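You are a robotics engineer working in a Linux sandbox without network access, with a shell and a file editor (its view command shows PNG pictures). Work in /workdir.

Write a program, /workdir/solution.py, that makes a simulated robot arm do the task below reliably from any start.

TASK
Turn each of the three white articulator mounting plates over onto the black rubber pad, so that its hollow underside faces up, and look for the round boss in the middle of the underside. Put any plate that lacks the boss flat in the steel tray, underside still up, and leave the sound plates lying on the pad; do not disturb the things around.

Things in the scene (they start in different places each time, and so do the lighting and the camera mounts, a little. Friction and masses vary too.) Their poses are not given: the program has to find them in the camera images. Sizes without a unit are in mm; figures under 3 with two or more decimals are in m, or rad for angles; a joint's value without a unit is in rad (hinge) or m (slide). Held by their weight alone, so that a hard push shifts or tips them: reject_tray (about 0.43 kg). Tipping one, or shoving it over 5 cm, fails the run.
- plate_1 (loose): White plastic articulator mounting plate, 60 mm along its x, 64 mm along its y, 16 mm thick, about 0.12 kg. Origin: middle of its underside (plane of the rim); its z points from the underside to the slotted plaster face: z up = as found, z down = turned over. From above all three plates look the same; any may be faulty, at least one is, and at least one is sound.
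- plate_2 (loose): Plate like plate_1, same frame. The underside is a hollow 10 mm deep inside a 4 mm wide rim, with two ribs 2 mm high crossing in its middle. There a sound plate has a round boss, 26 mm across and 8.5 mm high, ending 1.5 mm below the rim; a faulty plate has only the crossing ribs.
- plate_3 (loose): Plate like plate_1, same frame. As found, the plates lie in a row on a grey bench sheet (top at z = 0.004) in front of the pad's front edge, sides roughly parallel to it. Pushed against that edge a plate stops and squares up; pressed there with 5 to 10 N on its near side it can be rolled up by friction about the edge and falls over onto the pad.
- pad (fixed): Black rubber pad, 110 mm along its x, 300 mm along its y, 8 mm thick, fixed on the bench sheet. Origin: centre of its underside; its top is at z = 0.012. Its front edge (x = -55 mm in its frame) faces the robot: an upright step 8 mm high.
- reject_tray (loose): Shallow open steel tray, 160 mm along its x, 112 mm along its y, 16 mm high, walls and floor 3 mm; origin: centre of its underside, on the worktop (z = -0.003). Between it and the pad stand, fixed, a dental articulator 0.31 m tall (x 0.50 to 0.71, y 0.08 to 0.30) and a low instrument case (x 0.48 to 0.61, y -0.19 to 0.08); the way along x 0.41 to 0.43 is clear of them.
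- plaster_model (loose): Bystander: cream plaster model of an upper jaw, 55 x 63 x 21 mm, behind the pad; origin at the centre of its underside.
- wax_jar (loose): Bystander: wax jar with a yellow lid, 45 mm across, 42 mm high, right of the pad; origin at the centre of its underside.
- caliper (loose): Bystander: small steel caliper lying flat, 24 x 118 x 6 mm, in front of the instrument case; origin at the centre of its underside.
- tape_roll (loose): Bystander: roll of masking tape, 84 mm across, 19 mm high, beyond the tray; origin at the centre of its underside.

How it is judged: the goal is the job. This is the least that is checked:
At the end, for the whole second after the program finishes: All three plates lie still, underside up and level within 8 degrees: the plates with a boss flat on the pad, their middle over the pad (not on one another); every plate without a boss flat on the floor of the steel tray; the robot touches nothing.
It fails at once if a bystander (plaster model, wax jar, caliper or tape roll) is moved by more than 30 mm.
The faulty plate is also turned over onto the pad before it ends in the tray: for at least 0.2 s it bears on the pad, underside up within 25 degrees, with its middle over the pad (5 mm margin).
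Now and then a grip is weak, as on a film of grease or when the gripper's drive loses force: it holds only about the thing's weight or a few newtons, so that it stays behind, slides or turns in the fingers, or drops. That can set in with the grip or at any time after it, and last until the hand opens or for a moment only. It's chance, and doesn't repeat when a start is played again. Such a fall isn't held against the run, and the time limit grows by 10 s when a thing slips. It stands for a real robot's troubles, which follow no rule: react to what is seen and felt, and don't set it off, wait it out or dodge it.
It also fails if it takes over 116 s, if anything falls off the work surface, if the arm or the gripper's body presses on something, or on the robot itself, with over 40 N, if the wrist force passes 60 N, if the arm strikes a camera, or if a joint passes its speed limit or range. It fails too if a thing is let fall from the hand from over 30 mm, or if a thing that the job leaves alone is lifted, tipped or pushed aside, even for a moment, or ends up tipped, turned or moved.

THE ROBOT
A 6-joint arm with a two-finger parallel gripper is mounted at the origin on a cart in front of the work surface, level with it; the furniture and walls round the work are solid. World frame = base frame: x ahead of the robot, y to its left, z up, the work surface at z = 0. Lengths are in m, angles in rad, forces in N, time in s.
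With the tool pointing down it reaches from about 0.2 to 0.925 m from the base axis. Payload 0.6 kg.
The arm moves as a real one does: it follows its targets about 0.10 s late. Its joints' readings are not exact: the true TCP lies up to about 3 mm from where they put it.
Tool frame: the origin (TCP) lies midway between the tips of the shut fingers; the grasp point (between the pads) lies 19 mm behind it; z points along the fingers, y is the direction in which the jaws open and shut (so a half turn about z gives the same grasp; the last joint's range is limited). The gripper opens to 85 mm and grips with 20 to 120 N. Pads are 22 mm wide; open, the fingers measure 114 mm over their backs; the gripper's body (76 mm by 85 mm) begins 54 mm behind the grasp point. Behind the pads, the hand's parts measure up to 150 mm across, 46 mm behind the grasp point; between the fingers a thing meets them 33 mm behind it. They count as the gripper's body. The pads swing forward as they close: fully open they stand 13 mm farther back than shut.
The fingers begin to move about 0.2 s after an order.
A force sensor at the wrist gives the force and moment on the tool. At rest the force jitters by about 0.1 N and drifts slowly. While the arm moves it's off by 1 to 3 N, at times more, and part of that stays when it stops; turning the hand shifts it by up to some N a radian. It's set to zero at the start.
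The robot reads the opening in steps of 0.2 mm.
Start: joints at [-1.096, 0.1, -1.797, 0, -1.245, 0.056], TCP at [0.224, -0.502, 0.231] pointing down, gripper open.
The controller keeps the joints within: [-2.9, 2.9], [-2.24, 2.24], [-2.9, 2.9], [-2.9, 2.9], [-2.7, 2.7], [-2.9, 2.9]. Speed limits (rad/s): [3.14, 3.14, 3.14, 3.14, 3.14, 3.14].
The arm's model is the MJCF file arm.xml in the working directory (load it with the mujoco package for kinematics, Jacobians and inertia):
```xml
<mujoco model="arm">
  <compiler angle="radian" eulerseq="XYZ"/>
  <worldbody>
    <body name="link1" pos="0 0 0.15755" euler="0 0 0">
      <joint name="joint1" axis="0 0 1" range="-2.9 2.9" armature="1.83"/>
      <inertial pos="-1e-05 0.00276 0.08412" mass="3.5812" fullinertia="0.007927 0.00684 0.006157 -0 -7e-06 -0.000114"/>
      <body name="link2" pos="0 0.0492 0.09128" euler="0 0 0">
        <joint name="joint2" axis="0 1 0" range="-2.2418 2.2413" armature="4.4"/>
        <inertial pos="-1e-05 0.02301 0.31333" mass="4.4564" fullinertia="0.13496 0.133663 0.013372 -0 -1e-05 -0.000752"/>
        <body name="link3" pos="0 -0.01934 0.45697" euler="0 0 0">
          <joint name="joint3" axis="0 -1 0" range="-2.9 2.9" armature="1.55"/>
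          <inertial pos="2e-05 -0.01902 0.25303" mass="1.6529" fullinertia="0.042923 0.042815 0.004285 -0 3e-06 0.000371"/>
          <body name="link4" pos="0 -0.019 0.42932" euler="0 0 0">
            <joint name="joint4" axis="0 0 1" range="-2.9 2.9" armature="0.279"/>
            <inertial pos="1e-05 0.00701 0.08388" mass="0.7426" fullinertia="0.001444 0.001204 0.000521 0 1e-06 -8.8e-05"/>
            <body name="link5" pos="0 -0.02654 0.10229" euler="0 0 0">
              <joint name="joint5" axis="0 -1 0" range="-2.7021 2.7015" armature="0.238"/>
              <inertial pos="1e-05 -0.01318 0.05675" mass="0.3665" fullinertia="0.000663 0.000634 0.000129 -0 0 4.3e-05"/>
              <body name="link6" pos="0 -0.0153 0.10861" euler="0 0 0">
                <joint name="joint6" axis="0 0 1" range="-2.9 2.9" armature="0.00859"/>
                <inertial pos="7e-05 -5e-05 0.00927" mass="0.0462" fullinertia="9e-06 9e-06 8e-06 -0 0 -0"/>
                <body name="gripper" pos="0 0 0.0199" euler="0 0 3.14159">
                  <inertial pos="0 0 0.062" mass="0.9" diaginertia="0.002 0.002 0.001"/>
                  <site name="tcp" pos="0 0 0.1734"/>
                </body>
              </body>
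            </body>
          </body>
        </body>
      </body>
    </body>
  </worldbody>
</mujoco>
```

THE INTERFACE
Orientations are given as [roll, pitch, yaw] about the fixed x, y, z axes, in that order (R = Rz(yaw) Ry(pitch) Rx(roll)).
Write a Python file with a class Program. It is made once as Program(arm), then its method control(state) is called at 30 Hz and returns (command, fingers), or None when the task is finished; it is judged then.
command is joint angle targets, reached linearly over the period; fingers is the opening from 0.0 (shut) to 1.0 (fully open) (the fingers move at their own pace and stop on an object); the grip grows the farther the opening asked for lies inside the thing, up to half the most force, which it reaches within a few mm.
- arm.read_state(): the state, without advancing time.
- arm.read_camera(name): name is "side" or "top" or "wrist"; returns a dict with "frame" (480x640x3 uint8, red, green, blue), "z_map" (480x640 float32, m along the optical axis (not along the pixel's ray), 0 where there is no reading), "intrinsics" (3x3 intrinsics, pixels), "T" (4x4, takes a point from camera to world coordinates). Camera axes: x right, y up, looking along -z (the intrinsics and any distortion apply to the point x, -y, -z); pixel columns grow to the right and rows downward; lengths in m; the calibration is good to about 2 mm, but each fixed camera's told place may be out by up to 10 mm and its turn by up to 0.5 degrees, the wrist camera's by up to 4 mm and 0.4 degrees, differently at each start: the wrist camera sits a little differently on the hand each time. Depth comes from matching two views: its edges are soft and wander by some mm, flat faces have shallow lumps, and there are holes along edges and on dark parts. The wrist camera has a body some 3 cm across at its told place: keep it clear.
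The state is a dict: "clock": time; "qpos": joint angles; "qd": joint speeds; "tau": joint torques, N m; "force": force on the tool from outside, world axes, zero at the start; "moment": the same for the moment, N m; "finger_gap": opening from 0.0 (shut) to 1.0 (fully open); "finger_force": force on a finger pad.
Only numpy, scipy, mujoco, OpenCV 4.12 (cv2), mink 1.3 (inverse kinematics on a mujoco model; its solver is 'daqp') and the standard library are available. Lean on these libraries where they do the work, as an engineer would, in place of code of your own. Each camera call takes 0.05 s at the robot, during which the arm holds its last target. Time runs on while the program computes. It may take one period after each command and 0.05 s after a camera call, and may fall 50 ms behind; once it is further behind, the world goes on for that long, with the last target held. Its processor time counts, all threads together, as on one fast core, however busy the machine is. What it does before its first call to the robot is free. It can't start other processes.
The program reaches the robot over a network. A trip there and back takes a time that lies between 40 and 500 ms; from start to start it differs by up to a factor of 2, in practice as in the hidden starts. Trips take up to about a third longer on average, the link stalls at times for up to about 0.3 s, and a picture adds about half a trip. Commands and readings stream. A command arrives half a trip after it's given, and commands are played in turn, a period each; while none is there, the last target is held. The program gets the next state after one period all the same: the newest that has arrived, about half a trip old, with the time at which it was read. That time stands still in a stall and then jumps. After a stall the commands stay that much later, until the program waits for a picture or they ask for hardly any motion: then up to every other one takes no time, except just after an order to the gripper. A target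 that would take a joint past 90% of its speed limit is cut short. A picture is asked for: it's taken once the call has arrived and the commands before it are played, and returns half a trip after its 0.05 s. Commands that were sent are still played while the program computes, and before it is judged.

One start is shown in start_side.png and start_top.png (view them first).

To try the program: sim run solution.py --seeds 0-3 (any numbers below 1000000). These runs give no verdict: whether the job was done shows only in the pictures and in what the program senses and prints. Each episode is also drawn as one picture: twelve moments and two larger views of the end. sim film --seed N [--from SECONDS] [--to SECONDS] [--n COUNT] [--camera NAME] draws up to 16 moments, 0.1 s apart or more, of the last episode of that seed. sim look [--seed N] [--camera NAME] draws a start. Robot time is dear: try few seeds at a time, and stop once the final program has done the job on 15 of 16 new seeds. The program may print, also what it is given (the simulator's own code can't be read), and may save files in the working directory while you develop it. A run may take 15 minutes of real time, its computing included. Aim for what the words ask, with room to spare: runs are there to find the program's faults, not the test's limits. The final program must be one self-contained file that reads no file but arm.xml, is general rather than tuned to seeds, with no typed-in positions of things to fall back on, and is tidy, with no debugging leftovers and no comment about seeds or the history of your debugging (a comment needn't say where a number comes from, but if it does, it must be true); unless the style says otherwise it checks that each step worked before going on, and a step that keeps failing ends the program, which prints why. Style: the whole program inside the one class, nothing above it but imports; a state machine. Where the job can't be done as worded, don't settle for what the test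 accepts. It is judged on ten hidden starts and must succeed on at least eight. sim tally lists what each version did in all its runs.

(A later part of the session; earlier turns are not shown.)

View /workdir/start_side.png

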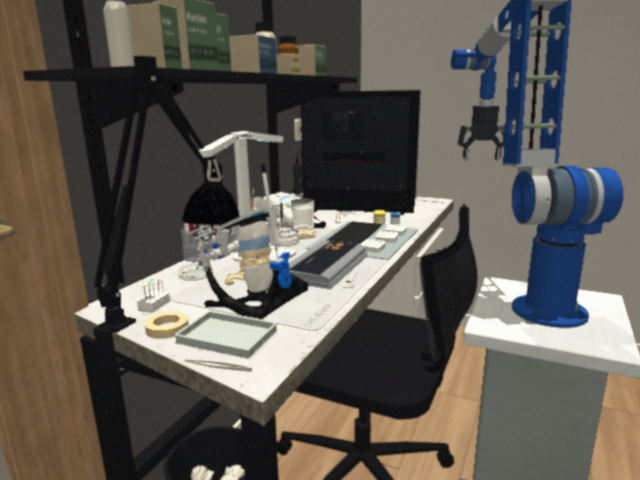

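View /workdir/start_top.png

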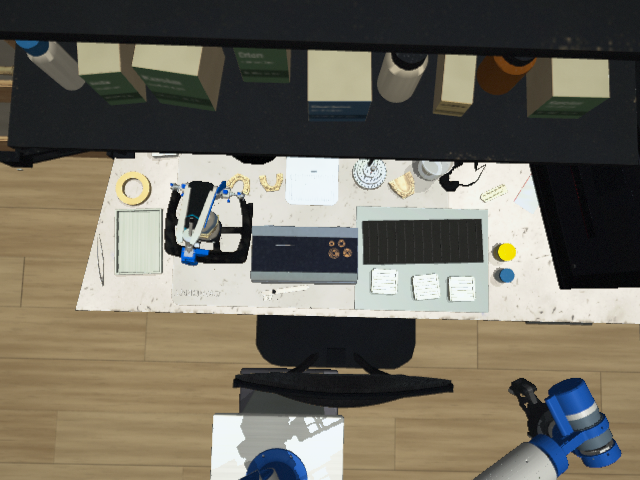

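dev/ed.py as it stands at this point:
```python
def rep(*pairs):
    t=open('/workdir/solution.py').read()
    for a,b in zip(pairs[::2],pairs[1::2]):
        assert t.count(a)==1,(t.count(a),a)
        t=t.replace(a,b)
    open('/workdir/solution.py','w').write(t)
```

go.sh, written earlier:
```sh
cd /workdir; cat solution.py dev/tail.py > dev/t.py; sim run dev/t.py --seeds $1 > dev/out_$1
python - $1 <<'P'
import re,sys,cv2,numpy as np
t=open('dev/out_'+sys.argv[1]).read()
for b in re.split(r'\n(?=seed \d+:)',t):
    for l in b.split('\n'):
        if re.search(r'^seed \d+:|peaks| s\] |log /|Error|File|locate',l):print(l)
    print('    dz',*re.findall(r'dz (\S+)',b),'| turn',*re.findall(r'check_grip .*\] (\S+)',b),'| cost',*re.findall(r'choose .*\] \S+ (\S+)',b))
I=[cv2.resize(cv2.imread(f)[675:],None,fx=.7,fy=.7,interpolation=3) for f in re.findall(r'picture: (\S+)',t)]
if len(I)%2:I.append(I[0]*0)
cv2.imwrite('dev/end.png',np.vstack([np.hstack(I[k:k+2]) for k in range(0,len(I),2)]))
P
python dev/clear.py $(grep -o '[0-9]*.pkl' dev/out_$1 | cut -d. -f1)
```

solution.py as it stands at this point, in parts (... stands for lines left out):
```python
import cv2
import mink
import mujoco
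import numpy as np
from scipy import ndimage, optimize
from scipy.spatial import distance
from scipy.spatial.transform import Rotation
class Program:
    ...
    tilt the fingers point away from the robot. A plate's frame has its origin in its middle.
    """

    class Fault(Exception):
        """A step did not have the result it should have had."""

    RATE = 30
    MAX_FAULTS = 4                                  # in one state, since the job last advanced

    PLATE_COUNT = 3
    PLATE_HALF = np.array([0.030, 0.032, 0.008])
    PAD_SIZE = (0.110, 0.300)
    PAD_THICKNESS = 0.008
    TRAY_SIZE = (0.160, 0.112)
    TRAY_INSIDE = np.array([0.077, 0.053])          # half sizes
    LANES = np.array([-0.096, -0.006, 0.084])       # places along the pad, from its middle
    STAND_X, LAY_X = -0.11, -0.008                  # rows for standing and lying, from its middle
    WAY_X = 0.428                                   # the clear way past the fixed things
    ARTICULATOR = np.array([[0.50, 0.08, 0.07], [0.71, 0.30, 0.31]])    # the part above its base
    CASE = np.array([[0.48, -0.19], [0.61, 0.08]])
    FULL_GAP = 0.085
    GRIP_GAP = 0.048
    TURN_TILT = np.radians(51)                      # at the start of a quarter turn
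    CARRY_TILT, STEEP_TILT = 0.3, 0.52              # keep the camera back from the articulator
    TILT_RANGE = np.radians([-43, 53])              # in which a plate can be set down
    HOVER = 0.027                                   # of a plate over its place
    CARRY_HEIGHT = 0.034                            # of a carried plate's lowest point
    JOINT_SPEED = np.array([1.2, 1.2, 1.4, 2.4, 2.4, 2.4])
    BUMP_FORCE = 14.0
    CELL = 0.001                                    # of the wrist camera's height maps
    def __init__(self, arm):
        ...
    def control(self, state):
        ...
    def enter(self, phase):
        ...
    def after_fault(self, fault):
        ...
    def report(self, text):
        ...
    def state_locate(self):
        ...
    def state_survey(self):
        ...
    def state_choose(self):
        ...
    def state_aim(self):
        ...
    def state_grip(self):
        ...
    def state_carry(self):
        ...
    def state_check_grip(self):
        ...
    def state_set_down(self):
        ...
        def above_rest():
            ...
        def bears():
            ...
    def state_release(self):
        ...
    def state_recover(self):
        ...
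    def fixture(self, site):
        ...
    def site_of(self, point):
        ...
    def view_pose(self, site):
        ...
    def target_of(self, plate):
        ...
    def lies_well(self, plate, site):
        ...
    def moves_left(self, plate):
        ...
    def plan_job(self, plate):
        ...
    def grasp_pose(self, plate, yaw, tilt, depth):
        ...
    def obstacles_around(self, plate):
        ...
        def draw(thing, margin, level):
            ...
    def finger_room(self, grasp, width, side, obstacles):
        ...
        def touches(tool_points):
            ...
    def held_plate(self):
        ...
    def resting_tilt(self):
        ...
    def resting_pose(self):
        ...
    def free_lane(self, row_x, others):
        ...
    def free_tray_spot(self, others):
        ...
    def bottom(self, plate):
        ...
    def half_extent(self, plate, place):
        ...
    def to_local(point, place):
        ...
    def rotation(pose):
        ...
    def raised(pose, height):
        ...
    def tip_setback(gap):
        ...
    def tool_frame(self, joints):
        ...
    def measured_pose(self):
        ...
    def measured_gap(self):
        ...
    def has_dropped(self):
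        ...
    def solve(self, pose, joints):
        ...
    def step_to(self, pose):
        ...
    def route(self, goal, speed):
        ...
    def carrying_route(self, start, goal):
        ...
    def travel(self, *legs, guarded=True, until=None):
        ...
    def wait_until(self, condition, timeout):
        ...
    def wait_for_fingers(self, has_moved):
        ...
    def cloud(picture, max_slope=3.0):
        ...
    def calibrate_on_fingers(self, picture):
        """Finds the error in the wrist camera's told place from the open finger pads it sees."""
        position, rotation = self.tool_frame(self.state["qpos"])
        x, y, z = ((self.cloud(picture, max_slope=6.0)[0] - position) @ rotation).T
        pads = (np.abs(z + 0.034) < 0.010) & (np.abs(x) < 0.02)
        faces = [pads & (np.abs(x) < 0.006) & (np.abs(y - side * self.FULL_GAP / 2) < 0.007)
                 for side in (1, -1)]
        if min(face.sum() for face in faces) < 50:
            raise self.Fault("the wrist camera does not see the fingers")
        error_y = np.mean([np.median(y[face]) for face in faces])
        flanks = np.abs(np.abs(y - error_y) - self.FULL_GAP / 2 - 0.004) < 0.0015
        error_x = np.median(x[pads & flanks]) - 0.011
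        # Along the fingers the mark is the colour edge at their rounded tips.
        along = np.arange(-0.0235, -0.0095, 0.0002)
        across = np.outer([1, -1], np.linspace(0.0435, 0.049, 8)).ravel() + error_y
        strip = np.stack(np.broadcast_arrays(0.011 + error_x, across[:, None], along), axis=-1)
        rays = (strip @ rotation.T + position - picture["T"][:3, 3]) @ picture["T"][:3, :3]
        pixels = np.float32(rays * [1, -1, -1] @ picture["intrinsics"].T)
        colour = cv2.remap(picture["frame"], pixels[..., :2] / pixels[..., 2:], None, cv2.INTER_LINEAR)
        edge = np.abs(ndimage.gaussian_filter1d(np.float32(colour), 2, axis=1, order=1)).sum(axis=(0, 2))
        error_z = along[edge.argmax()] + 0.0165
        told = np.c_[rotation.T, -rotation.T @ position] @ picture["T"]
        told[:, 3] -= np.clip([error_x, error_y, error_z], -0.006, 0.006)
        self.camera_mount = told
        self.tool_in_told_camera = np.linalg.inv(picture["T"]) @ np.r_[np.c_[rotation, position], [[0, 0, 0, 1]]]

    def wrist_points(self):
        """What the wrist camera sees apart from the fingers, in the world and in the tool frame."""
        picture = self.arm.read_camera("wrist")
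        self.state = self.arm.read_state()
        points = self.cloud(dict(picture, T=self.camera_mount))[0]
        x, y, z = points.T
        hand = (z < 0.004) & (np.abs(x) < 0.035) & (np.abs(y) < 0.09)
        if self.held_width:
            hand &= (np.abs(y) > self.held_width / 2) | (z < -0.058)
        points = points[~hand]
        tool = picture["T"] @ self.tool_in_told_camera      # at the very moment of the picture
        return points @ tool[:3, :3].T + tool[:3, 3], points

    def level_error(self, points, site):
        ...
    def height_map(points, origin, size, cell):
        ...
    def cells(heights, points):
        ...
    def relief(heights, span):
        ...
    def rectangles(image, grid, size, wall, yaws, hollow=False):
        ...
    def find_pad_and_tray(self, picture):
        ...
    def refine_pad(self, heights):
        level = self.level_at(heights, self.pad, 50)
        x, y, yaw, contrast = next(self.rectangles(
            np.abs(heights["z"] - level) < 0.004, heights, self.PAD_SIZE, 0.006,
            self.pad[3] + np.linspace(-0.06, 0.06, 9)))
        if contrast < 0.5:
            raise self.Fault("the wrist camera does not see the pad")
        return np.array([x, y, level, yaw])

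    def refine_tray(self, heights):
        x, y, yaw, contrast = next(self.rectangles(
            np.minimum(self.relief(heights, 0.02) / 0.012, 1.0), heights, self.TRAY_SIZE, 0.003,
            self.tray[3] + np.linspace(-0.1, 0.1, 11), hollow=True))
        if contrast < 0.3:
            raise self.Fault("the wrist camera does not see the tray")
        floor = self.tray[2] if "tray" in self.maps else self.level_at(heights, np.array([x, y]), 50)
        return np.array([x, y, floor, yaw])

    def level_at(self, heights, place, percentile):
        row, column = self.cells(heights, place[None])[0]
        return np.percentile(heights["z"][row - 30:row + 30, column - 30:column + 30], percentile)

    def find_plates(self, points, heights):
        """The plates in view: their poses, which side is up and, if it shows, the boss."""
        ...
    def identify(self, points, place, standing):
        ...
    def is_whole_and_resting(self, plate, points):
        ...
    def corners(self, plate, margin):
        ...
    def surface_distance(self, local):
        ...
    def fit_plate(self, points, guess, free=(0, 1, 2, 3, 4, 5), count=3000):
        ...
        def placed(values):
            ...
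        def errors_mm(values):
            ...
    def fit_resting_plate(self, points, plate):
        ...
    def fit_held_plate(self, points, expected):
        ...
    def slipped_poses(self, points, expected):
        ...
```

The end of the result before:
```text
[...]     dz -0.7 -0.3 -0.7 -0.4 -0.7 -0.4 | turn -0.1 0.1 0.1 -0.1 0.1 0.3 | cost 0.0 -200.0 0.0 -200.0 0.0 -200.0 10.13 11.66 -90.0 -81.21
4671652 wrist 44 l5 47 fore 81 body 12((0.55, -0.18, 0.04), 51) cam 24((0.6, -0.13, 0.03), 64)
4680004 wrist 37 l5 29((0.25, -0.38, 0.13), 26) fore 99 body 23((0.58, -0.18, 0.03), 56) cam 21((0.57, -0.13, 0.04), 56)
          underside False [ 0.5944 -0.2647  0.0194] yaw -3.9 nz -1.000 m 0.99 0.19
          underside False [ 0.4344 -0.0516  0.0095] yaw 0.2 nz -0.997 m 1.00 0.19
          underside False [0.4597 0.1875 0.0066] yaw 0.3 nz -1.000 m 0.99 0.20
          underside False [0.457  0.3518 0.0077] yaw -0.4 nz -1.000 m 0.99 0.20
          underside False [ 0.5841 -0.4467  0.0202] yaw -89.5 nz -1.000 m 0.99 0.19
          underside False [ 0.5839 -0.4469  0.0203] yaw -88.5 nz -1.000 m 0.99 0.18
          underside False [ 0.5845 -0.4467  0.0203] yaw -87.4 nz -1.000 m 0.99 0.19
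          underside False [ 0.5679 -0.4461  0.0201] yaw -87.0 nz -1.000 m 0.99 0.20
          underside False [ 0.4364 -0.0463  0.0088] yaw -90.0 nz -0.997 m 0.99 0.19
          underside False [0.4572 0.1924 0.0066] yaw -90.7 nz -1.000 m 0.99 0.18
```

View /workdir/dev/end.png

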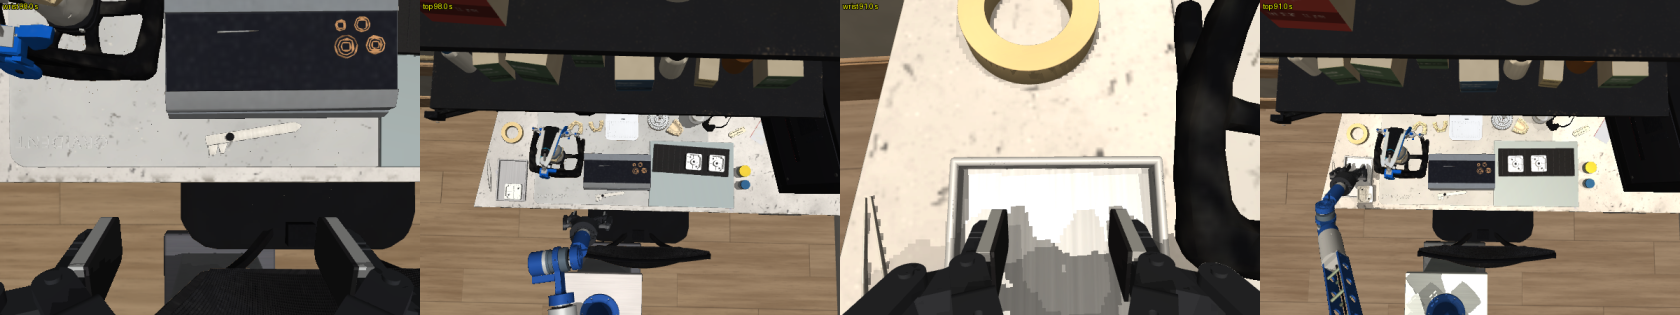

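```bash
cd /workdir; sed -i 's/MAX_FAULTS = 4 /MAX_FAULTS = 5 /' solution.py; cat dev/tail0.py dev/drop.py - > dev/tail.py <<'E'
TRIG=[(edge,lambda p:p[4]<0.8),(tray,lambda p:p[1]>.265)]
E
bash dev/go.sh 22; grep -A4 'survey F' dev/out_22 | grep -E 'nz' | cut -c1-90; cp dev/tail0.py dev/tail.py
```

```bash
cd /workdir; sed -n 1,440p solution.py; awk 'length>110{print FILENAME": "FNR" "length}' solution.py
```

```text
seed 22: ran (87.88 s, 2.77 s of it while the program computed)
  peaks (forces smoothed over 0.04 s; joint_speed as a share of its limit): {'wrist_N': 12.84, 'joint_speed': 0.76}
    0.0 locate F0 [ 0.584 -0.352  0.    -0.   ] [ 0.52  0.36  0.   -0.05] [ 0.0797 -0.004  -0.1429]
    [ 17.0 s] TEST DROP [ 0.4912 -0.4496  0.0398  0.1514  0.77  ]
    [ 17.9 s] 'carry' failed: the plate slipped out of the fingers
    [ 70.3 s] TEST DROP [0.462  0.2667 0.024  0.     0.52  ]
    [ 71.3 s] 'carry' failed: the plate slipped out of the fingers
    [ 86.4 s] done: 2 sound on the pad, 1 without a boss in the tray
    log /workdir/dev/logs/4680004.pkl
    dz -0.6 -0.6 -0.8 -0.6 -0.2 -0.5 -0.3 | turn 0.0 -0.1 0.2 -0.1 0.2 -0.0 -0.2 | cost 0.0 -200.0 0.0 -200.0 0.0 -200.0 10.65 10.13 -81.88
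4680004 wrist 37 l5 29((0.25, -0.38, 0.13), 41) fore 72 body 23((0.58, -0.18, 0.03), 36) cam 21((0.57, -0.13, 0.04), 37)
          face None [ 0.4798 -0.4501  0.0114] yaw 7.0 nz 1.000 m 0.99 0.15
          face None [ 0.4749 -0.2509  0.0106] yaw -6.8 nz 1.000 m 1.00 0.14
          face None [ 0.4675 -0.352   0.011 ] yaw 6.7 nz 1.000 m 1.00 0.14
          underside False [ 0.5258 -0.4468  0.0184] yaw 12.8 nz -0.980 m 1.00 0.17
          face None [ 0.4749 -0.2513  0.0105] yaw -8.3 nz 1.000 m 0.99 0.16
          face None [ 0.468  -0.3511  0.0109] yaw 8.5 nz 1.000 m 0.99 0.15
          underside False [ 0.5253 -0.4461  0.0183] yaw 12.6 nz -0.981 m 1.00 0.16
          underside True [ 0.5778 -0.2651  0.0194] yaw -89.2 nz -1.000 m 0.99 0.19
          face None [ 0.468  -0.3519  0.011 ] yaw 6.0 nz 1.000 m 1.00 0.13
          underside False [ 0.5257 -0.4462  0.0183] yaw 12.4 nz -0.981 m 0.99 0.18
          underside True [ 0.5776 -0.2654  0.0194] yaw -87.9 nz -1.000 m 0.99 0.20
          underside True [ 0.5816 -0.3523  0.0198] yaw -90.3 nz -1.000 m 1.00 0.18
          underside True [ 0.5775 -0.2658  0.0194] yaw -89.0 nz -1.000 m 0.99 0.19
          underside False [ 0.5848 -0.4468  0.0202] yaw 2.5 nz -1.000 m 0.99 0.19
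          underside True [ 0.5807 -0.3522  0.0198] yaw -88.6 nz -1.000 m 1.00 0.18
          underside False [0.4551 0.3091 0.0202] yaw 2.3 nz -1.000 m 1.00 0.15
          underside True [ 0.5775 -0.2651  0.0195] yaw -88.9 nz -1.000 m 0.99 0.19
          underside True [ 0.581  -0.3513  0.0198] yaw -89.0 nz -1.000 m 1.00 0.19
          underside False [0.5591 0.3574 0.0076] yaw -3.4 nz -1.000 m 1.00 0.17
```

```text
import cv2
import mink
import mujoco
import numpy as np
from scipy import ndimage, optimize
from scipy.spatial import distance
from scipy.spatial.transform import Rotation


class Program:
    """Turns three mounting plates over onto the pad and puts those without a boss in the tray.

    A plate is turned in two gripped quarter turns about the jaw axis: the first stands it on
    edge before the pad, the second lays it on the pad. Every move of a plate is one round of

        survey -> choose -> aim -> grip -> carry -> check_grip -> set_down -> release

    A state is a generator that yields once a control period and returns the next state's name.
    A failed check raises Fault, which leads to `recover`, or ends the program if it keeps coming.

    A hand pose is [x, y, z, yaw, tilt] of the TCP: the jaw axis is level, and with a positive
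    tilt the fingers point away from the robot. A plate's frame has its origin in its middle.
    """

    class Fault(Exception):
        """A step did not have the result it should have had."""

    RATE = 30
    MAX_FAULTS = 5                                  # in one state, since the job last advanced

    PLATE_COUNT = 3
    PLATE_HALF = np.array([0.030, 0.032, 0.008])
    PAD_SIZE = (0.110, 0.300)
    PAD_THICKNESS = 0.008
    TRAY_SIZE = (0.160, 0.112)
    TRAY_INSIDE = np.array([0.077, 0.053])          # half sizes
    LANES = np.array([-0.096, -0.006, 0.084])       # places along the pad, from its middle
    STAND_X, LAY_X = -0.11, -0.008                  # rows for standing and lying, from its middle
    WAY_X = 0.428                                   # the clear way past the fixed things
    ARTICULATOR = np.array([[0.50, 0.08, 0.07], [0.71, 0.30, 0.31]])    # the part above its base
    CASE = np.array([[0.48, -0.19], [0.61, 0.08]])

    FULL_GAP = 0.085
    GRIP_GAP = 0.048
    TURN_TILT = np.radians(51)                      # at the start of a quarter turn
    CARRY_TILT, STEEP_TILT = 0.3, 0.52              # keep the camera back from the articulator
    TILT_RANGE = np.radians([-43, 53])              # in which a plate can be set down
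    HOVER = 0.027                                   # of a plate over its place
    CARRY_HEIGHT = 0.034                            # of a carried plate's lowest point
    JOINT_SPEED = np.array([1.2, 1.2, 1.4, 2.4, 2.4, 2.4])
    BUMP_FORCE = 14.0
    CELL = 0.001                                    # of the wrist camera's height maps

    def __init__(self, arm):
        self.arm = arm
        self.kinematics = mink.Configuration(mujoco.MjModel.from_xml_path("arm.xml"))
        self.tcp_task = mink.FrameTask("tcp", "site", position_cost=1.0, orientation_cost=0.3)
        self.state = None           # newest readings
        self.joints = None          # commanded joint angles
        self.pose = None            # commanded hand pose
        self.gap = self.FULL_GAP    # commanded opening
        self.camera_mount = self.tool_in_told_camera = None
        self.pad = self.tray = None                 # [x, y, z of the bearing face, yaw]
        self.maps = {}                              # height map by site
        self.plates = {"tray": None, "pad": None, "way": []}    # None: to be looked at
        self.inspected = False
        self.job = None
        self.held_width = None
        self.best_progress = 0
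        self.idle_moves = 0
        self.faults = {}
        self.enter("locate")

    # ------------------------------------------------------------------ state machine

    def control(self, state):
        self.state = state
        while self.phase is not None:
            try:
                next(self.steps)
                return self.joints.copy(), self.gap / self.FULL_GAP
            except StopIteration as end:
                self.enter(end.value)
            except self.Fault as fault:
                self.enter(self.after_fault(fault))
        return None

    def enter(self, phase):
        self.phase = phase
        self.steps = getattr(self, "state_" + phase)() if phase else None

    def after_fault(self, fault):
        self.faults[self.phase] = self.faults.get(self.phase, 0) + 1
        if self.faults[self.phase] >= self.MAX_FAULTS:
            self.report(f"giving up, '{self.phase}' keeps failing: {fault}")
            return None
        self.report(f"'{self.phase}' failed: {fault}")
        return "locate" if self.phase == "locate" else "recover"

    def report(self, text):
        print(f"[{self.state['clock']:5.1f} s] {text}")

    def state_locate(self):
        """Finds pad and tray roughly from above and calibrates the wrist camera."""
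        self.joints = np.array(self.state["qpos"])
        self.pose = self.measured_pose()
        yield
        self.find_pad_and_tray(self.arm.read_camera("top"))
        self.calibrate_on_fingers(self.arm.read_camera("wrist"))
        return "survey"

    def state_survey(self):
        """Looks down on one site whose contents are not known."""
        site = next(name for name, plates in self.plates.items() if plates is None)
        view = self.view_pose(site)
        self.gap = self.FULL_GAP
        yield from self.travel(*self.route(view, 0.6))
        points, _ = self.wrist_points()
        heights = self.height_map(points, view[:2] - [0.17, 0.25], (0.42, 0.50), self.CELL)
        if site == "pad" and site not in self.maps:
            self.pad = self.refine_pad(heights)
        if site == "tray":
            self.tray = self.refine_tray(heights)
        self.plates[site] = [plate for plate in self.find_plates(points, heights)
                             if self.site_of(plate["centre"]) == site]
        self.maps[site] = heights
        return "choose"

    def state_choose(self):
        """Picks the next plate to move and a grasp for it, or finds the job done."""
        yield
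        if None in self.plates.values():
            return "survey"
        plates = sum(self.plates.values(), [])
        if sum(self.lies_well(plate, "pad") for plate in plates) == self.PLATE_COUNT:
            self.inspected = True
        progress = sum(4 - self.moves_left(plate) for plate in plates) + 3 * self.inspected
        if progress > self.best_progress:
            self.best_progress, self.faults, self.idle_moves = progress, {}, 0
        if self.idle_moves >= self.MAX_FAULTS:
            self.report("giving up, moving the plates does not advance the job")
            return None
        waiting = [plate for plate in plates if self.moves_left(plate)]
        if not waiting and len(plates) == self.PLATE_COUNT:
            self.report(f"done: {len(self.plates['pad'])} sound on the pad, "
                        f"{len(self.plates['tray'])} without a boss in the tray")
            return None
        if not waiting:
            self.plates = dict.fromkeys(self.plates)
            raise self.Fault(f"{len(plates)} plates found, not {self.PLATE_COUNT}")
        jobs = [job for job in map(self.plan_job, waiting) if job]
        if not jobs:
            self.plates[self.site_of(waiting[0]["centre"])] = None
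            raise self.Fault("no room for the fingers beside any plate that has to be moved")
        self.job = min(jobs, key=lambda job: job["cost"])
        return "aim"

    def state_aim(self):
        """Measures the plate again from close by, with the hand already turned for the grasp."""
        job, plate = self.job, self.job["plate"]
        standoff = self.raised(job["grasp"], 0.018)
        standoff[:3] -= 0.035 * self.rotation(standoff)[:, 2]
        self.gap = job["opening"]
        yield from self.travel(*self.route(standoff, 0.45))
        seen = self.fit_resting_plate(self.wrist_points()[0], plate)
        shift = seen["centre"] - plate["centre"]
        turn = Rotation.from_matrix(seen["axes"] @ plate["axes"].T).as_rotvec()
        if seen["match"] < 0.85 or np.linalg.norm(shift) > 0.008 or np.linalg.norm(turn) > 0.15:
            raise self.Fault("the plate is not where it was expected")
        job["grasp"][:3] += shift + np.cross([0, 0, turn[2]], job["grasp"][:3] - plate["centre"])
        job["grasp"][3] += turn[2]
        plate.update(seen)
        return "grip"

    def state_grip(self):
        job, plate = self.job, self.job["plate"]
        entry_speed = 0.08 if plate["side"] == "edge" else 0.035
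        yield from self.travel((self.raised(job["grasp"], 0.016), 0.2), (job["grasp"], entry_speed))
        for _ in range(7):      # ease the pads on before squeezing
            self.gap += (job["width"] - 0.003 - job["opening"]) / 7
            yield
        self.gap = self.GRIP_GAP
        yield from self.wait_for_fingers(lambda gap: gap < job["opening"] - 0.002)
        if not 0.055 < self.measured_gap() < 0.068:
            raise self.Fault(f"the fingers stopped at {1000 * self.measured_gap():.0f} mm")
        self.held_width = self.measured_gap()
        to_tool = self.rotation(self.pose).T
        job["held"] = {"centre": to_tool @ (plate["centre"] - self.pose[:3]) * [1, 0, 1],
                       "axes": to_tool @ plate["axes"]}
        source = self.site_of(plate["centre"])
        self.maps[source] = self.obstacles_around(plate)
        self.plates[source] = [other for other in self.plates[source] if other is not plate]
        return "carry"

    def state_carry(self):
        """Lifts the plate and brings it, turning on the way, to just above its place."""
        job = self.job
        hover = self.raised(self.resting_pose(), self.HOVER)
        plate, turning = self.held_plate(), abs(hover[4] - self.pose[4]) > 0.5
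        lowest = plate["centre"][2] - self.PLATE_HALF[0] if turning else self.bottom(plate)
        lifted = self.raised(self.pose, max(self.CARRY_HEIGHT - lowest, 0.0))
        legs = [(lifted, 0.15)]
        if self.site_of(lifted) != job["target"]:
            legs += self.carrying_route(lifted, hover) + [(self.raised(hover, 0.01), 0.2)]
        elif turning:       # stay high until the plate has swung clear of its neighbours
            late = lifted + 0.7 * (hover - lifted)
            legs.append((self.raised(late, max(lifted[2] + 0.004 - late[2], 0.0)), 0.25))
        yield from self.travel(*legs, (hover, 0.25))
        return "check_grip"

    def state_check_grip(self):
        """Sees how the plate sits in the fingers now, and how far down its place is."""
        yield
        job = self.job
        points, tool_points = self.wrist_points()
        heights = self.maps[job["target"]]
        below = ndimage.maximum_filter(heights["z"], 13)[tuple(self.cells(heights, points).T)]
        job["held"] = self.fit_held_plate(tool_points[points[:, 2] > below + 0.006], job["held"])
        job["rest"] = self.raised(self.resting_pose(), self.level_error(points, job["target"]))
        tilt, quarters_left = self.resting_tilt()
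        if job["target"] == "tray" and (quarters_left or tilt < -0.25):
            job["target"] = "pad"       # there is room there to put it down and grip it anew
            raise self.Fault("the plate has turned too far in the fingers to go into the tray")
        if np.linalg.norm(job["rest"][:2] - self.pose[:2]) > 0.025 or abs(job["rest"][3] - self.pose[3]) > 0.5:
            raise self.Fault("the plate has turned in the fingers and needs another place")
        return "set_down"

    def state_set_down(self):
        """Lowers the plate until it is felt to bear, then takes the pressure off."""
        rest = self.job["rest"]
        free_force = self.state["force"][2]

        def above_rest():
            return self.measured_pose()[2] - rest[2]

        def bears():
            return self.state["force"][2] - free_force > (3.5 if above_rest() < 0.004 else 5.0)

        yield from self.travel((self.raised(rest, 0.02), 0.1), (self.raised(rest, 0.011), 0.08),
                               (self.raised(rest, 0.002), 0.02), (self.raised(rest, -0.004), 0.005),
                               until=bears)
        yield from self.wait_until(bears, 0.6)
        early = above_rest()
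        self.step_to(self.raised(self.pose, rest[2] + early - 0.0002 - self.pose[2]))
        if early > 0.01:
            raise self.Fault(f"the plate met something {1000 * early:.0f} mm above its place")
        return "release"

    def state_release(self):
        job, plate = self.job, self.held_plate()
        standing = abs(plate["axes"][2, 2]) < 0.5
        width, self.held_width = self.held_width, None
        self.gap = self.FULL_GAP if standing else width + 0.008
        yield from self.wait_until(lambda: self.measured_gap() > width + 0.004, 2.0)
        if self.measured_gap() <= width + 0.004:
            raise self.Fault("the fingers do not open")
        self.idle_moves += 1
        yield from self.travel((self.raised(self.pose, 0.03), 0.2))
        if standing and job["target"] == "pad":
            self.plates["pad"].append(dict(plate, side="edge"))     # `aim` checks that it really stands there
        else:
            self.plates[job["target"]] = None
        return "choose"

    def state_recover(self):
        """Backs off upward; goes on with the plate if it is still held, else looks afresh."""
        where = self.measured_pose()
        if np.linalg.norm(self.state["force"]) > self.BUMP_FORCE / 2:
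            yield from self.travel((where, 0.2), guarded=False)
        if self.held_width and not self.has_dropped():
            yield from self.travel((self.raised(self.pose, 0.015), 0.1), guarded=False)
            return "carry"
        self.held_width = None
        if self.gap == self.GRIP_GAP:
            self.gap = self.job["opening"]
            self.plates[self.site_of(self.job["plate"]["centre"])] = None
            yield from self.wait_for_fingers(lambda gap: gap > self.gap - 0.003)
        for pose in (where, self.pose):
            self.plates[self.site_of(pose)] = None
        rise = max(0.09 - self.pose[2], 0.0)
        yield from self.travel((self.raised(self.pose, rise), 0.15), guarded=False)
        return "survey"

    # ------------------------------------------------------------------ planning

    def fixture(self, site):
        return self.pad if site == "pad" else self.tray

    def site_of(self, point):
        if point[1] < self.pad[1] + 0.18:
            return "pad"
        return "tray" if point[1] > self.tray[1] - 0.15 else "way"

    def view_pose(self, site):
        if site == "pad":
            return np.array([self.pad[0] - 0.105, self.pad[1], 0.265, 0.0, 0.15])
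        if site == "tray":
            return np.array([self.WAY_X, self.tray[1], 0.21, 0.0, self.CARRY_TILT + 0.15])
        between = (self.pad[1] + self.tray[1] + 0.03) / 2
        return np.array([self.WAY_X - 0.03, between, 0.25, 0.0, self.CARRY_TILT])

    def target_of(self, plate):
        """A plate goes to the tray only after all have been seen lying turned over on the pad."""
        return "tray" if self.inspected and plate.get("boss") is False else "pad"

    def lies_well(self, plate, site):
        """Whether the plate lies underside up, flat and well within the pad or the tray."""
        x, y, z = np.abs(self.to_local(plate["centre"], self.fixture(site)) - [0, 0, self.PLATE_HALF[2]])
        if z > 0.003 or -plate["axes"][2, 2] < np.cos(np.radians(4)):
            return False
        if site == "pad":
            return x < 0.028 and y < 0.122
        more_to_come = any(not other.get("boss") for other in self.plates["pad"] + self.plates["way"])
        return x < 0.052 and y < 0.028 and not (more_to_come and x < 0.028)

    def moves_left(self, plate):
        if plate["side"] == "underside":
            return 0 if self.lies_well(plate, self.target_of(plate)) else 1
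        return 3 if plate["side"] == "face" else 2

    def plan_job(self, plate):
        """The best grasp for the plate's next move, or None if the hand fits nowhere."""
        axes = plate["axes"]
        standing, turned = plate["side"] == "edge", plate["side"] == "underside"
        heading = axes[:, 2] if standing else axes[:, 0]
        yaws = np.arctan2(heading[1], heading[0]) + np.arange(-4, 5, 2 if standing else 1) * np.pi / 2
        # Turning with the hand in line with the arm would pass through the wrist's singularity.
        least_turn_yaw = np.arctan2(plate["centre"][1], plate["centre"][0]) + 0.2
        options = []
        for yaw in yaws[np.abs(yaws) < 1.75]:
            if not turned and self.site_of(plate["centre"]) == "pad" and least_turn_yaw < yaw < 0.5:
                options.append((0.0, yaw, self.TURN_TILT))
            options += [(cost + 3 * abs(yaw), yaw, tilt)
                        for cost, tilt in ((10, self.CARRY_TILT), (11, 0.0), (18, self.STEEP_TILT))]
        obstacles = self.obstacles_around(plate)
        best = None
        for base_cost, yaw, tilt in sorted(options):
            for depth in (0.013, 0.0115, 0.010):
                cost = base_cost + 500 * (0.013 - depth)
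                if best and cost >= best["cost"]:
                    break
                grasp = self.grasp_pose(plate, yaw, tilt, depth)
                jaw_axis = self.rotation(grasp)[:, 1]
                width = 2 * np.abs(jaw_axis @ axes) @ self.PLATE_HALF
                room = np.array([self.finger_room(grasp, width, side, obstacles) for side in (1, -1)])
                cost += 1000 * max(0.008 - room.min(), 0.0)
                if room.min() >= 0.0035 and (best is None or cost < best["cost"]):
                    clear = np.minimum(room / 2, 0.010 if standing else 0.005)
                    grasp[:3] += jaw_axis * (clear[0] - clear[1]) / 2
                    best = {"plate": plate, "grasp": grasp, "cost": cost, "width": width,
                            "opening": min(width + clear.sum(), self.FULL_GAP),
                            "target": self.target_of(plate)}
        if best:    # a standing plate goes first, then one that has strayed
            best["cost"] -= 200 * standing + 100 * (self.site_of(plate["centre"]) != "pad")
        return best

    def grasp_pose(self, plate, yaw, tilt, depth):
        """Pads on the middle of the plate's sides, reaching `depth` down them when it lies flat."""
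        pose = np.r_[plate["centre"], yaw, tilt]
        tip = -self.tip_setback(2 * self.PLATE_HALF[1])
        if plate["side"] == "edge" and tilt == self.TURN_TILT:
            tilt -= np.pi / 2
        elif plate["side"] == "edge":
            pose[2] += 0.01
        flat = self.rotation([0, 0, 0, 0, tilt])
        across, along = np.mgrid[-0.011:0.011:23j, -0.037:0:38j].reshape(2, -1)
        face = np.c_[across, np.zeros_like(across), along + tip] @ flat.T
        top = face[:, 2].min() + depth
        centre = np.array([face[face[:, 2] < top, 0].mean(), 0.0, top - self.PLATE_HALF[2]])
        pose[:3] -= self.rotation(pose) @ flat.T @ centre
        return pose

    def obstacles_around(self, plate):
        """The site's height map without this plate and with the others drawn sharp-edged."""
        site = self.site_of(plate["centre"])
        heights = dict(self.maps[site], z=self.maps[site]["z"].copy())

        def draw(thing, margin, level):
            corners = self.corners(thing, margin)
            outline = cv2.convexHull(self.cells(heights, corners)[:, ::-1].astype(np.int32))
            cv2.fillConvexPoly(heights["z"], outline, float(level(corners[:, 2]) + margin))

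        draw(plate, 0.006, np.min)
        for other in self.plates[site]:
            if other is not plate:
                draw(other, 0.0, np.max)
        return heights

    def finger_room(self, grasp, width, side, obstacles):
        """How far one finger can stand off the plate before the hand would touch something."""
        rotation = self.rotation(grasp)

        def touches(tool_points):
            points = grasp[:3] + tool_points @ rotation.T
            rows, columns = self.cells(obstacles, points).T
            low, high = self.ARTICULATOR
            return (np.any(points[:, 2] < obstacles["z"][rows, columns] + 0.001)
                    or np.any(np.all((points > low) & (points < high), axis=1)))

        body = np.mgrid[-0.04:0.04:9j, -0.045:0.045:9j, -0.07:-0.07:1j].reshape(3, -1).T
        camera = np.mgrid[0.06:0.10:5j, -0.025:0.025:5j, -0.16:-0.12:2j].reshape(3, -1).T
        if touches(np.vstack([body, camera])):
            return 0.0
        # A finger is a thin pad at the tip; behind that its back slopes out to the knuckle.
        across, outward, back = np.mgrid[-1:1:5j, 0:1:5j, 0:0.049:15j].reshape(3, -1)
        thickness = outward * np.where(back < 0.0065, 0.0075, 0.011 + 0.43 * back)
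        half_width = np.where(thickness <= 0.0075, 0.011, 0.0065 + 0.14 * back)
        finger = np.c_[across * half_width, side * (width / 2 + thickness),
                       -back - self.tip_setback(width)]
        room = 0.0
        while room < 0.02 and not touches(finger + [0, side * (room + 0.001), 0]):
            room += 0.001
        return room

    def held_plate(self):
        rotation, held = self.rotation(self.pose), self.job["held"]
        return {"centre": self.pose[:3] + rotation @ held["centre"], "axes": rotation @ held["axes"]}

    def resting_tilt(self):
        """The tilt that turns the held plate over farthest, and the quarter turns then left to do."""
        normal = self.job["held"]["axes"][:, 2]
        low, high = self.TILT_RANGE
        turned_over = high - (high - np.arctan2(-normal[0], normal[2])) % (2 * np.pi)
        quarters_left = int(max(np.ceil((low - turned_over) / (np.pi / 2)), 0))
        return turned_over + quarters_left * np.pi / 2, quarters_left

    def resting_pose(self):
        """Hand pose in which the held plate rests on its next place.

        The wrist must not lean toward the lamp and the clutter behind the pad. So a plate is stood
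        up in front of the pad, and laid down on it with the wrist leaning along the pad.
        """
        held, target = self.job["held"], self.job["target"]
        tilt, quarters_left = self.resting_tilt()
        place = self.fixture(target)
        pose = np.r_[place, tilt]
        others = self.plates[target]
        if target == "tray":
            spot = [self.free_tray_spot(others), 0.0, 0.0]
        elif quarters_left % 2:
solution.py: 224 111
solution.py: 634 113
```

```bash
cd /workdir; PYTHONPATH=dev python - <<'E'
from ed import rep
t=open('solution.py').read()
def sec(a,b): return t[t.index(a):t.index(b)]
rep('''flat and well within the pad or the tray."""''','''flat and well within the site, leaving room for more."""''',
'''            return x < 0.028 and y < 0.122
''','''            more_to_come = any(other["side"] != "underside" for other in self.plates["pad"])
            off_lane = np.abs(self.to_local(plate["centre"], self.pad)[1] - self.LANES).min()
            return x < 0.028 and y < 0.122 and not (more_to_come and off_lane > 0.022)
''',sec('        if best:    # a standing','        return best\n'),'''        if best:    # standing plates go first, then those that have strayed or lie in the way
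            best["cost"] -= 200 * standing + 100 * (self.site_of(plate["centre"]) != "pad") + 50 * turned
''','''        quarters_left = int(max(np.ceil((low - turned_over) / (np.pi / 2)), 0))
''','''        if turned_over > low - 0.2:     # nearly flat will do: it settles as the fingers open
            return max(turned_over, low), 0
        quarters_left = int(np.ceil((low - turned_over) / (np.pi / 2)))
''','''        if np.linalg.norm(job["rest"][:2] - self.pose[:2]) > 0.025 or abs(job["rest"][3] - self.pose[3]) > 0.5:
''','''        change = job["rest"] - self.pose
        if np.linalg.norm(change[:2]) > 0.025 or abs(change[3]) > 0.5:
''','has turned in the fingers and needs','has shifted in the fingers and needs',
sec('        told = np.c_','    def wrist_points'),'''        tool = np.r_[np.c_[rotation, position], [[0, 0, 0, 1]]]
        self.tool_in_told_camera = np.linalg.inv(picture["T"]) @ tool
        self.camera_mount = np.linalg.inv(self.tool_in_told_camera)
        self.camera_mount[:3, 3] -= np.clip([error_x, error_y, error_z], -0.006, 0.006)

''','self.level_at(heights, self.pad, 50)','self.level_at(heights, self.pad)','np.array([x, y]), 50)','np.array([x, y]))','place, percentile):','place):',
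'np.percentile(heights["z"][row - 30:row + 30, column - 30:column + 30], percentile)','np.median(heights["z"][row - 30:row + 30, column - 30:column + 30])',
'''    def state_grip(self):
''','''    def state_grip(self):
        """Moves the fingers in beside the plate, closes them and checks the width between them."""
''','''    def state_release(self):
''','''    def state_release(self):
        """Opens the fingers and lifts them clear."""
''','''    CASE = np.array([[0.48, -0.19], [0.61, 0.08]])
''','''    CASE = np.array([[0.48, -0.19], [0.61, 0.08]])                      # footprint
''')
E
cat > dev/fin.sh <<'E'
cd /workdir; sim run solution.py --seeds $1 | tee dev/fin_$1 | grep -v drawn
python - $1 <<'P'
import re,sys,cv2,numpy as np
I=[]
for f in re.findall(r'picture: (\S+)',open('dev/fin_'+sys.argv[1]).read()):
    i=cv2.imread(f);I.append(np.hstack([cv2.resize(i[675:1025,130:480],(280,280),interpolation=3),cv2.resize(i[830:970,690:1120],None,fx=2,fy=2,interpolation=2)]))
cv2.imwrite('dev/end.png',np.vstack(I))
P
E
bash dev/fin.sh 1001-1005
```

View /workdir/dev/end.png

```text
seed 1001: ran (76.23 s, 1.61 s of it while the program computed)
  peaks (forces smoothed over 0.04 s; joint_speed as a share of its limit): {'wrist_N': 14.63, 'joint_speed': 0.76}
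  printed:
    [ 74.7 s] done: 2 sound on the pad, 1 without a boss in the tray
seed 1002: ran (71.7 s, 1.78 s of it while the program computed)
  peaks (forces smoothed over 0.04 s; joint_speed as a share of its limit): {'wrist_N': 18.56, 'joint_speed': 0.76}
  printed:
    [ 70.2 s] done: 2 sound on the pad, 1 without a boss in the tray
seed 1003: ran (74.33 s, 1.93 s of it while the program computed)
  peaks (forces smoothed over 0.04 s; joint_speed as a share of its limit): {'wrist_N': 14.64, 'joint_speed': 0.76}
  printed:
    [ 50.3 s] 'aim' failed: the plate is not where it was expected
    [ 72.8 s] done: 2 sound on the pad, 1 without a boss in the tray
seed 1004: ran (77.07 s, 2.33 s of it while the program computed)
  peaks (forces smoothed over 0.04 s; joint_speed as a share of its limit): {'wrist_N': 13.01, 'joint_speed': 0.76}
  printed:
    [  8.8 s] 'grip' failed: the fingers stopped at 71 mm
    [ 57.8 s] 'check_grip' failed: the plate has shifted in the fingers and needs another place
    [ 75.5 s] done: 2 sound on the pad, 1 without a boss in the tray
seed 1005: ran (65.35 s, 2.37 s of it while the program computed)
  peaks (forces smoothed over 0.04 s; joint_speed as a share of its limit): {'wrist_N': 10.42, 'joint_speed': 0.76}
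  printed:
    [ 32.6 s] 'grip' failed: the fingers stopped at 74 mm
    [ 52.7 s] 'choose' failed: no room for the fingers beside any plate that has to be moved
    [ 54.0 s] 'choose' failed: no room for the fingers beside any plate that has to be moved
    [ 55.3 s] 'choose' failed: no room for the fingers beside any plate that has to be moved
    [ 62.2 s] 'choose' failed: no room for the fingers beside any plate that has to be moved
    [ 63.9 s] giving up, 'choose' keeps failing: no room for the fingers beside any plate that has to be moved
5 run
```

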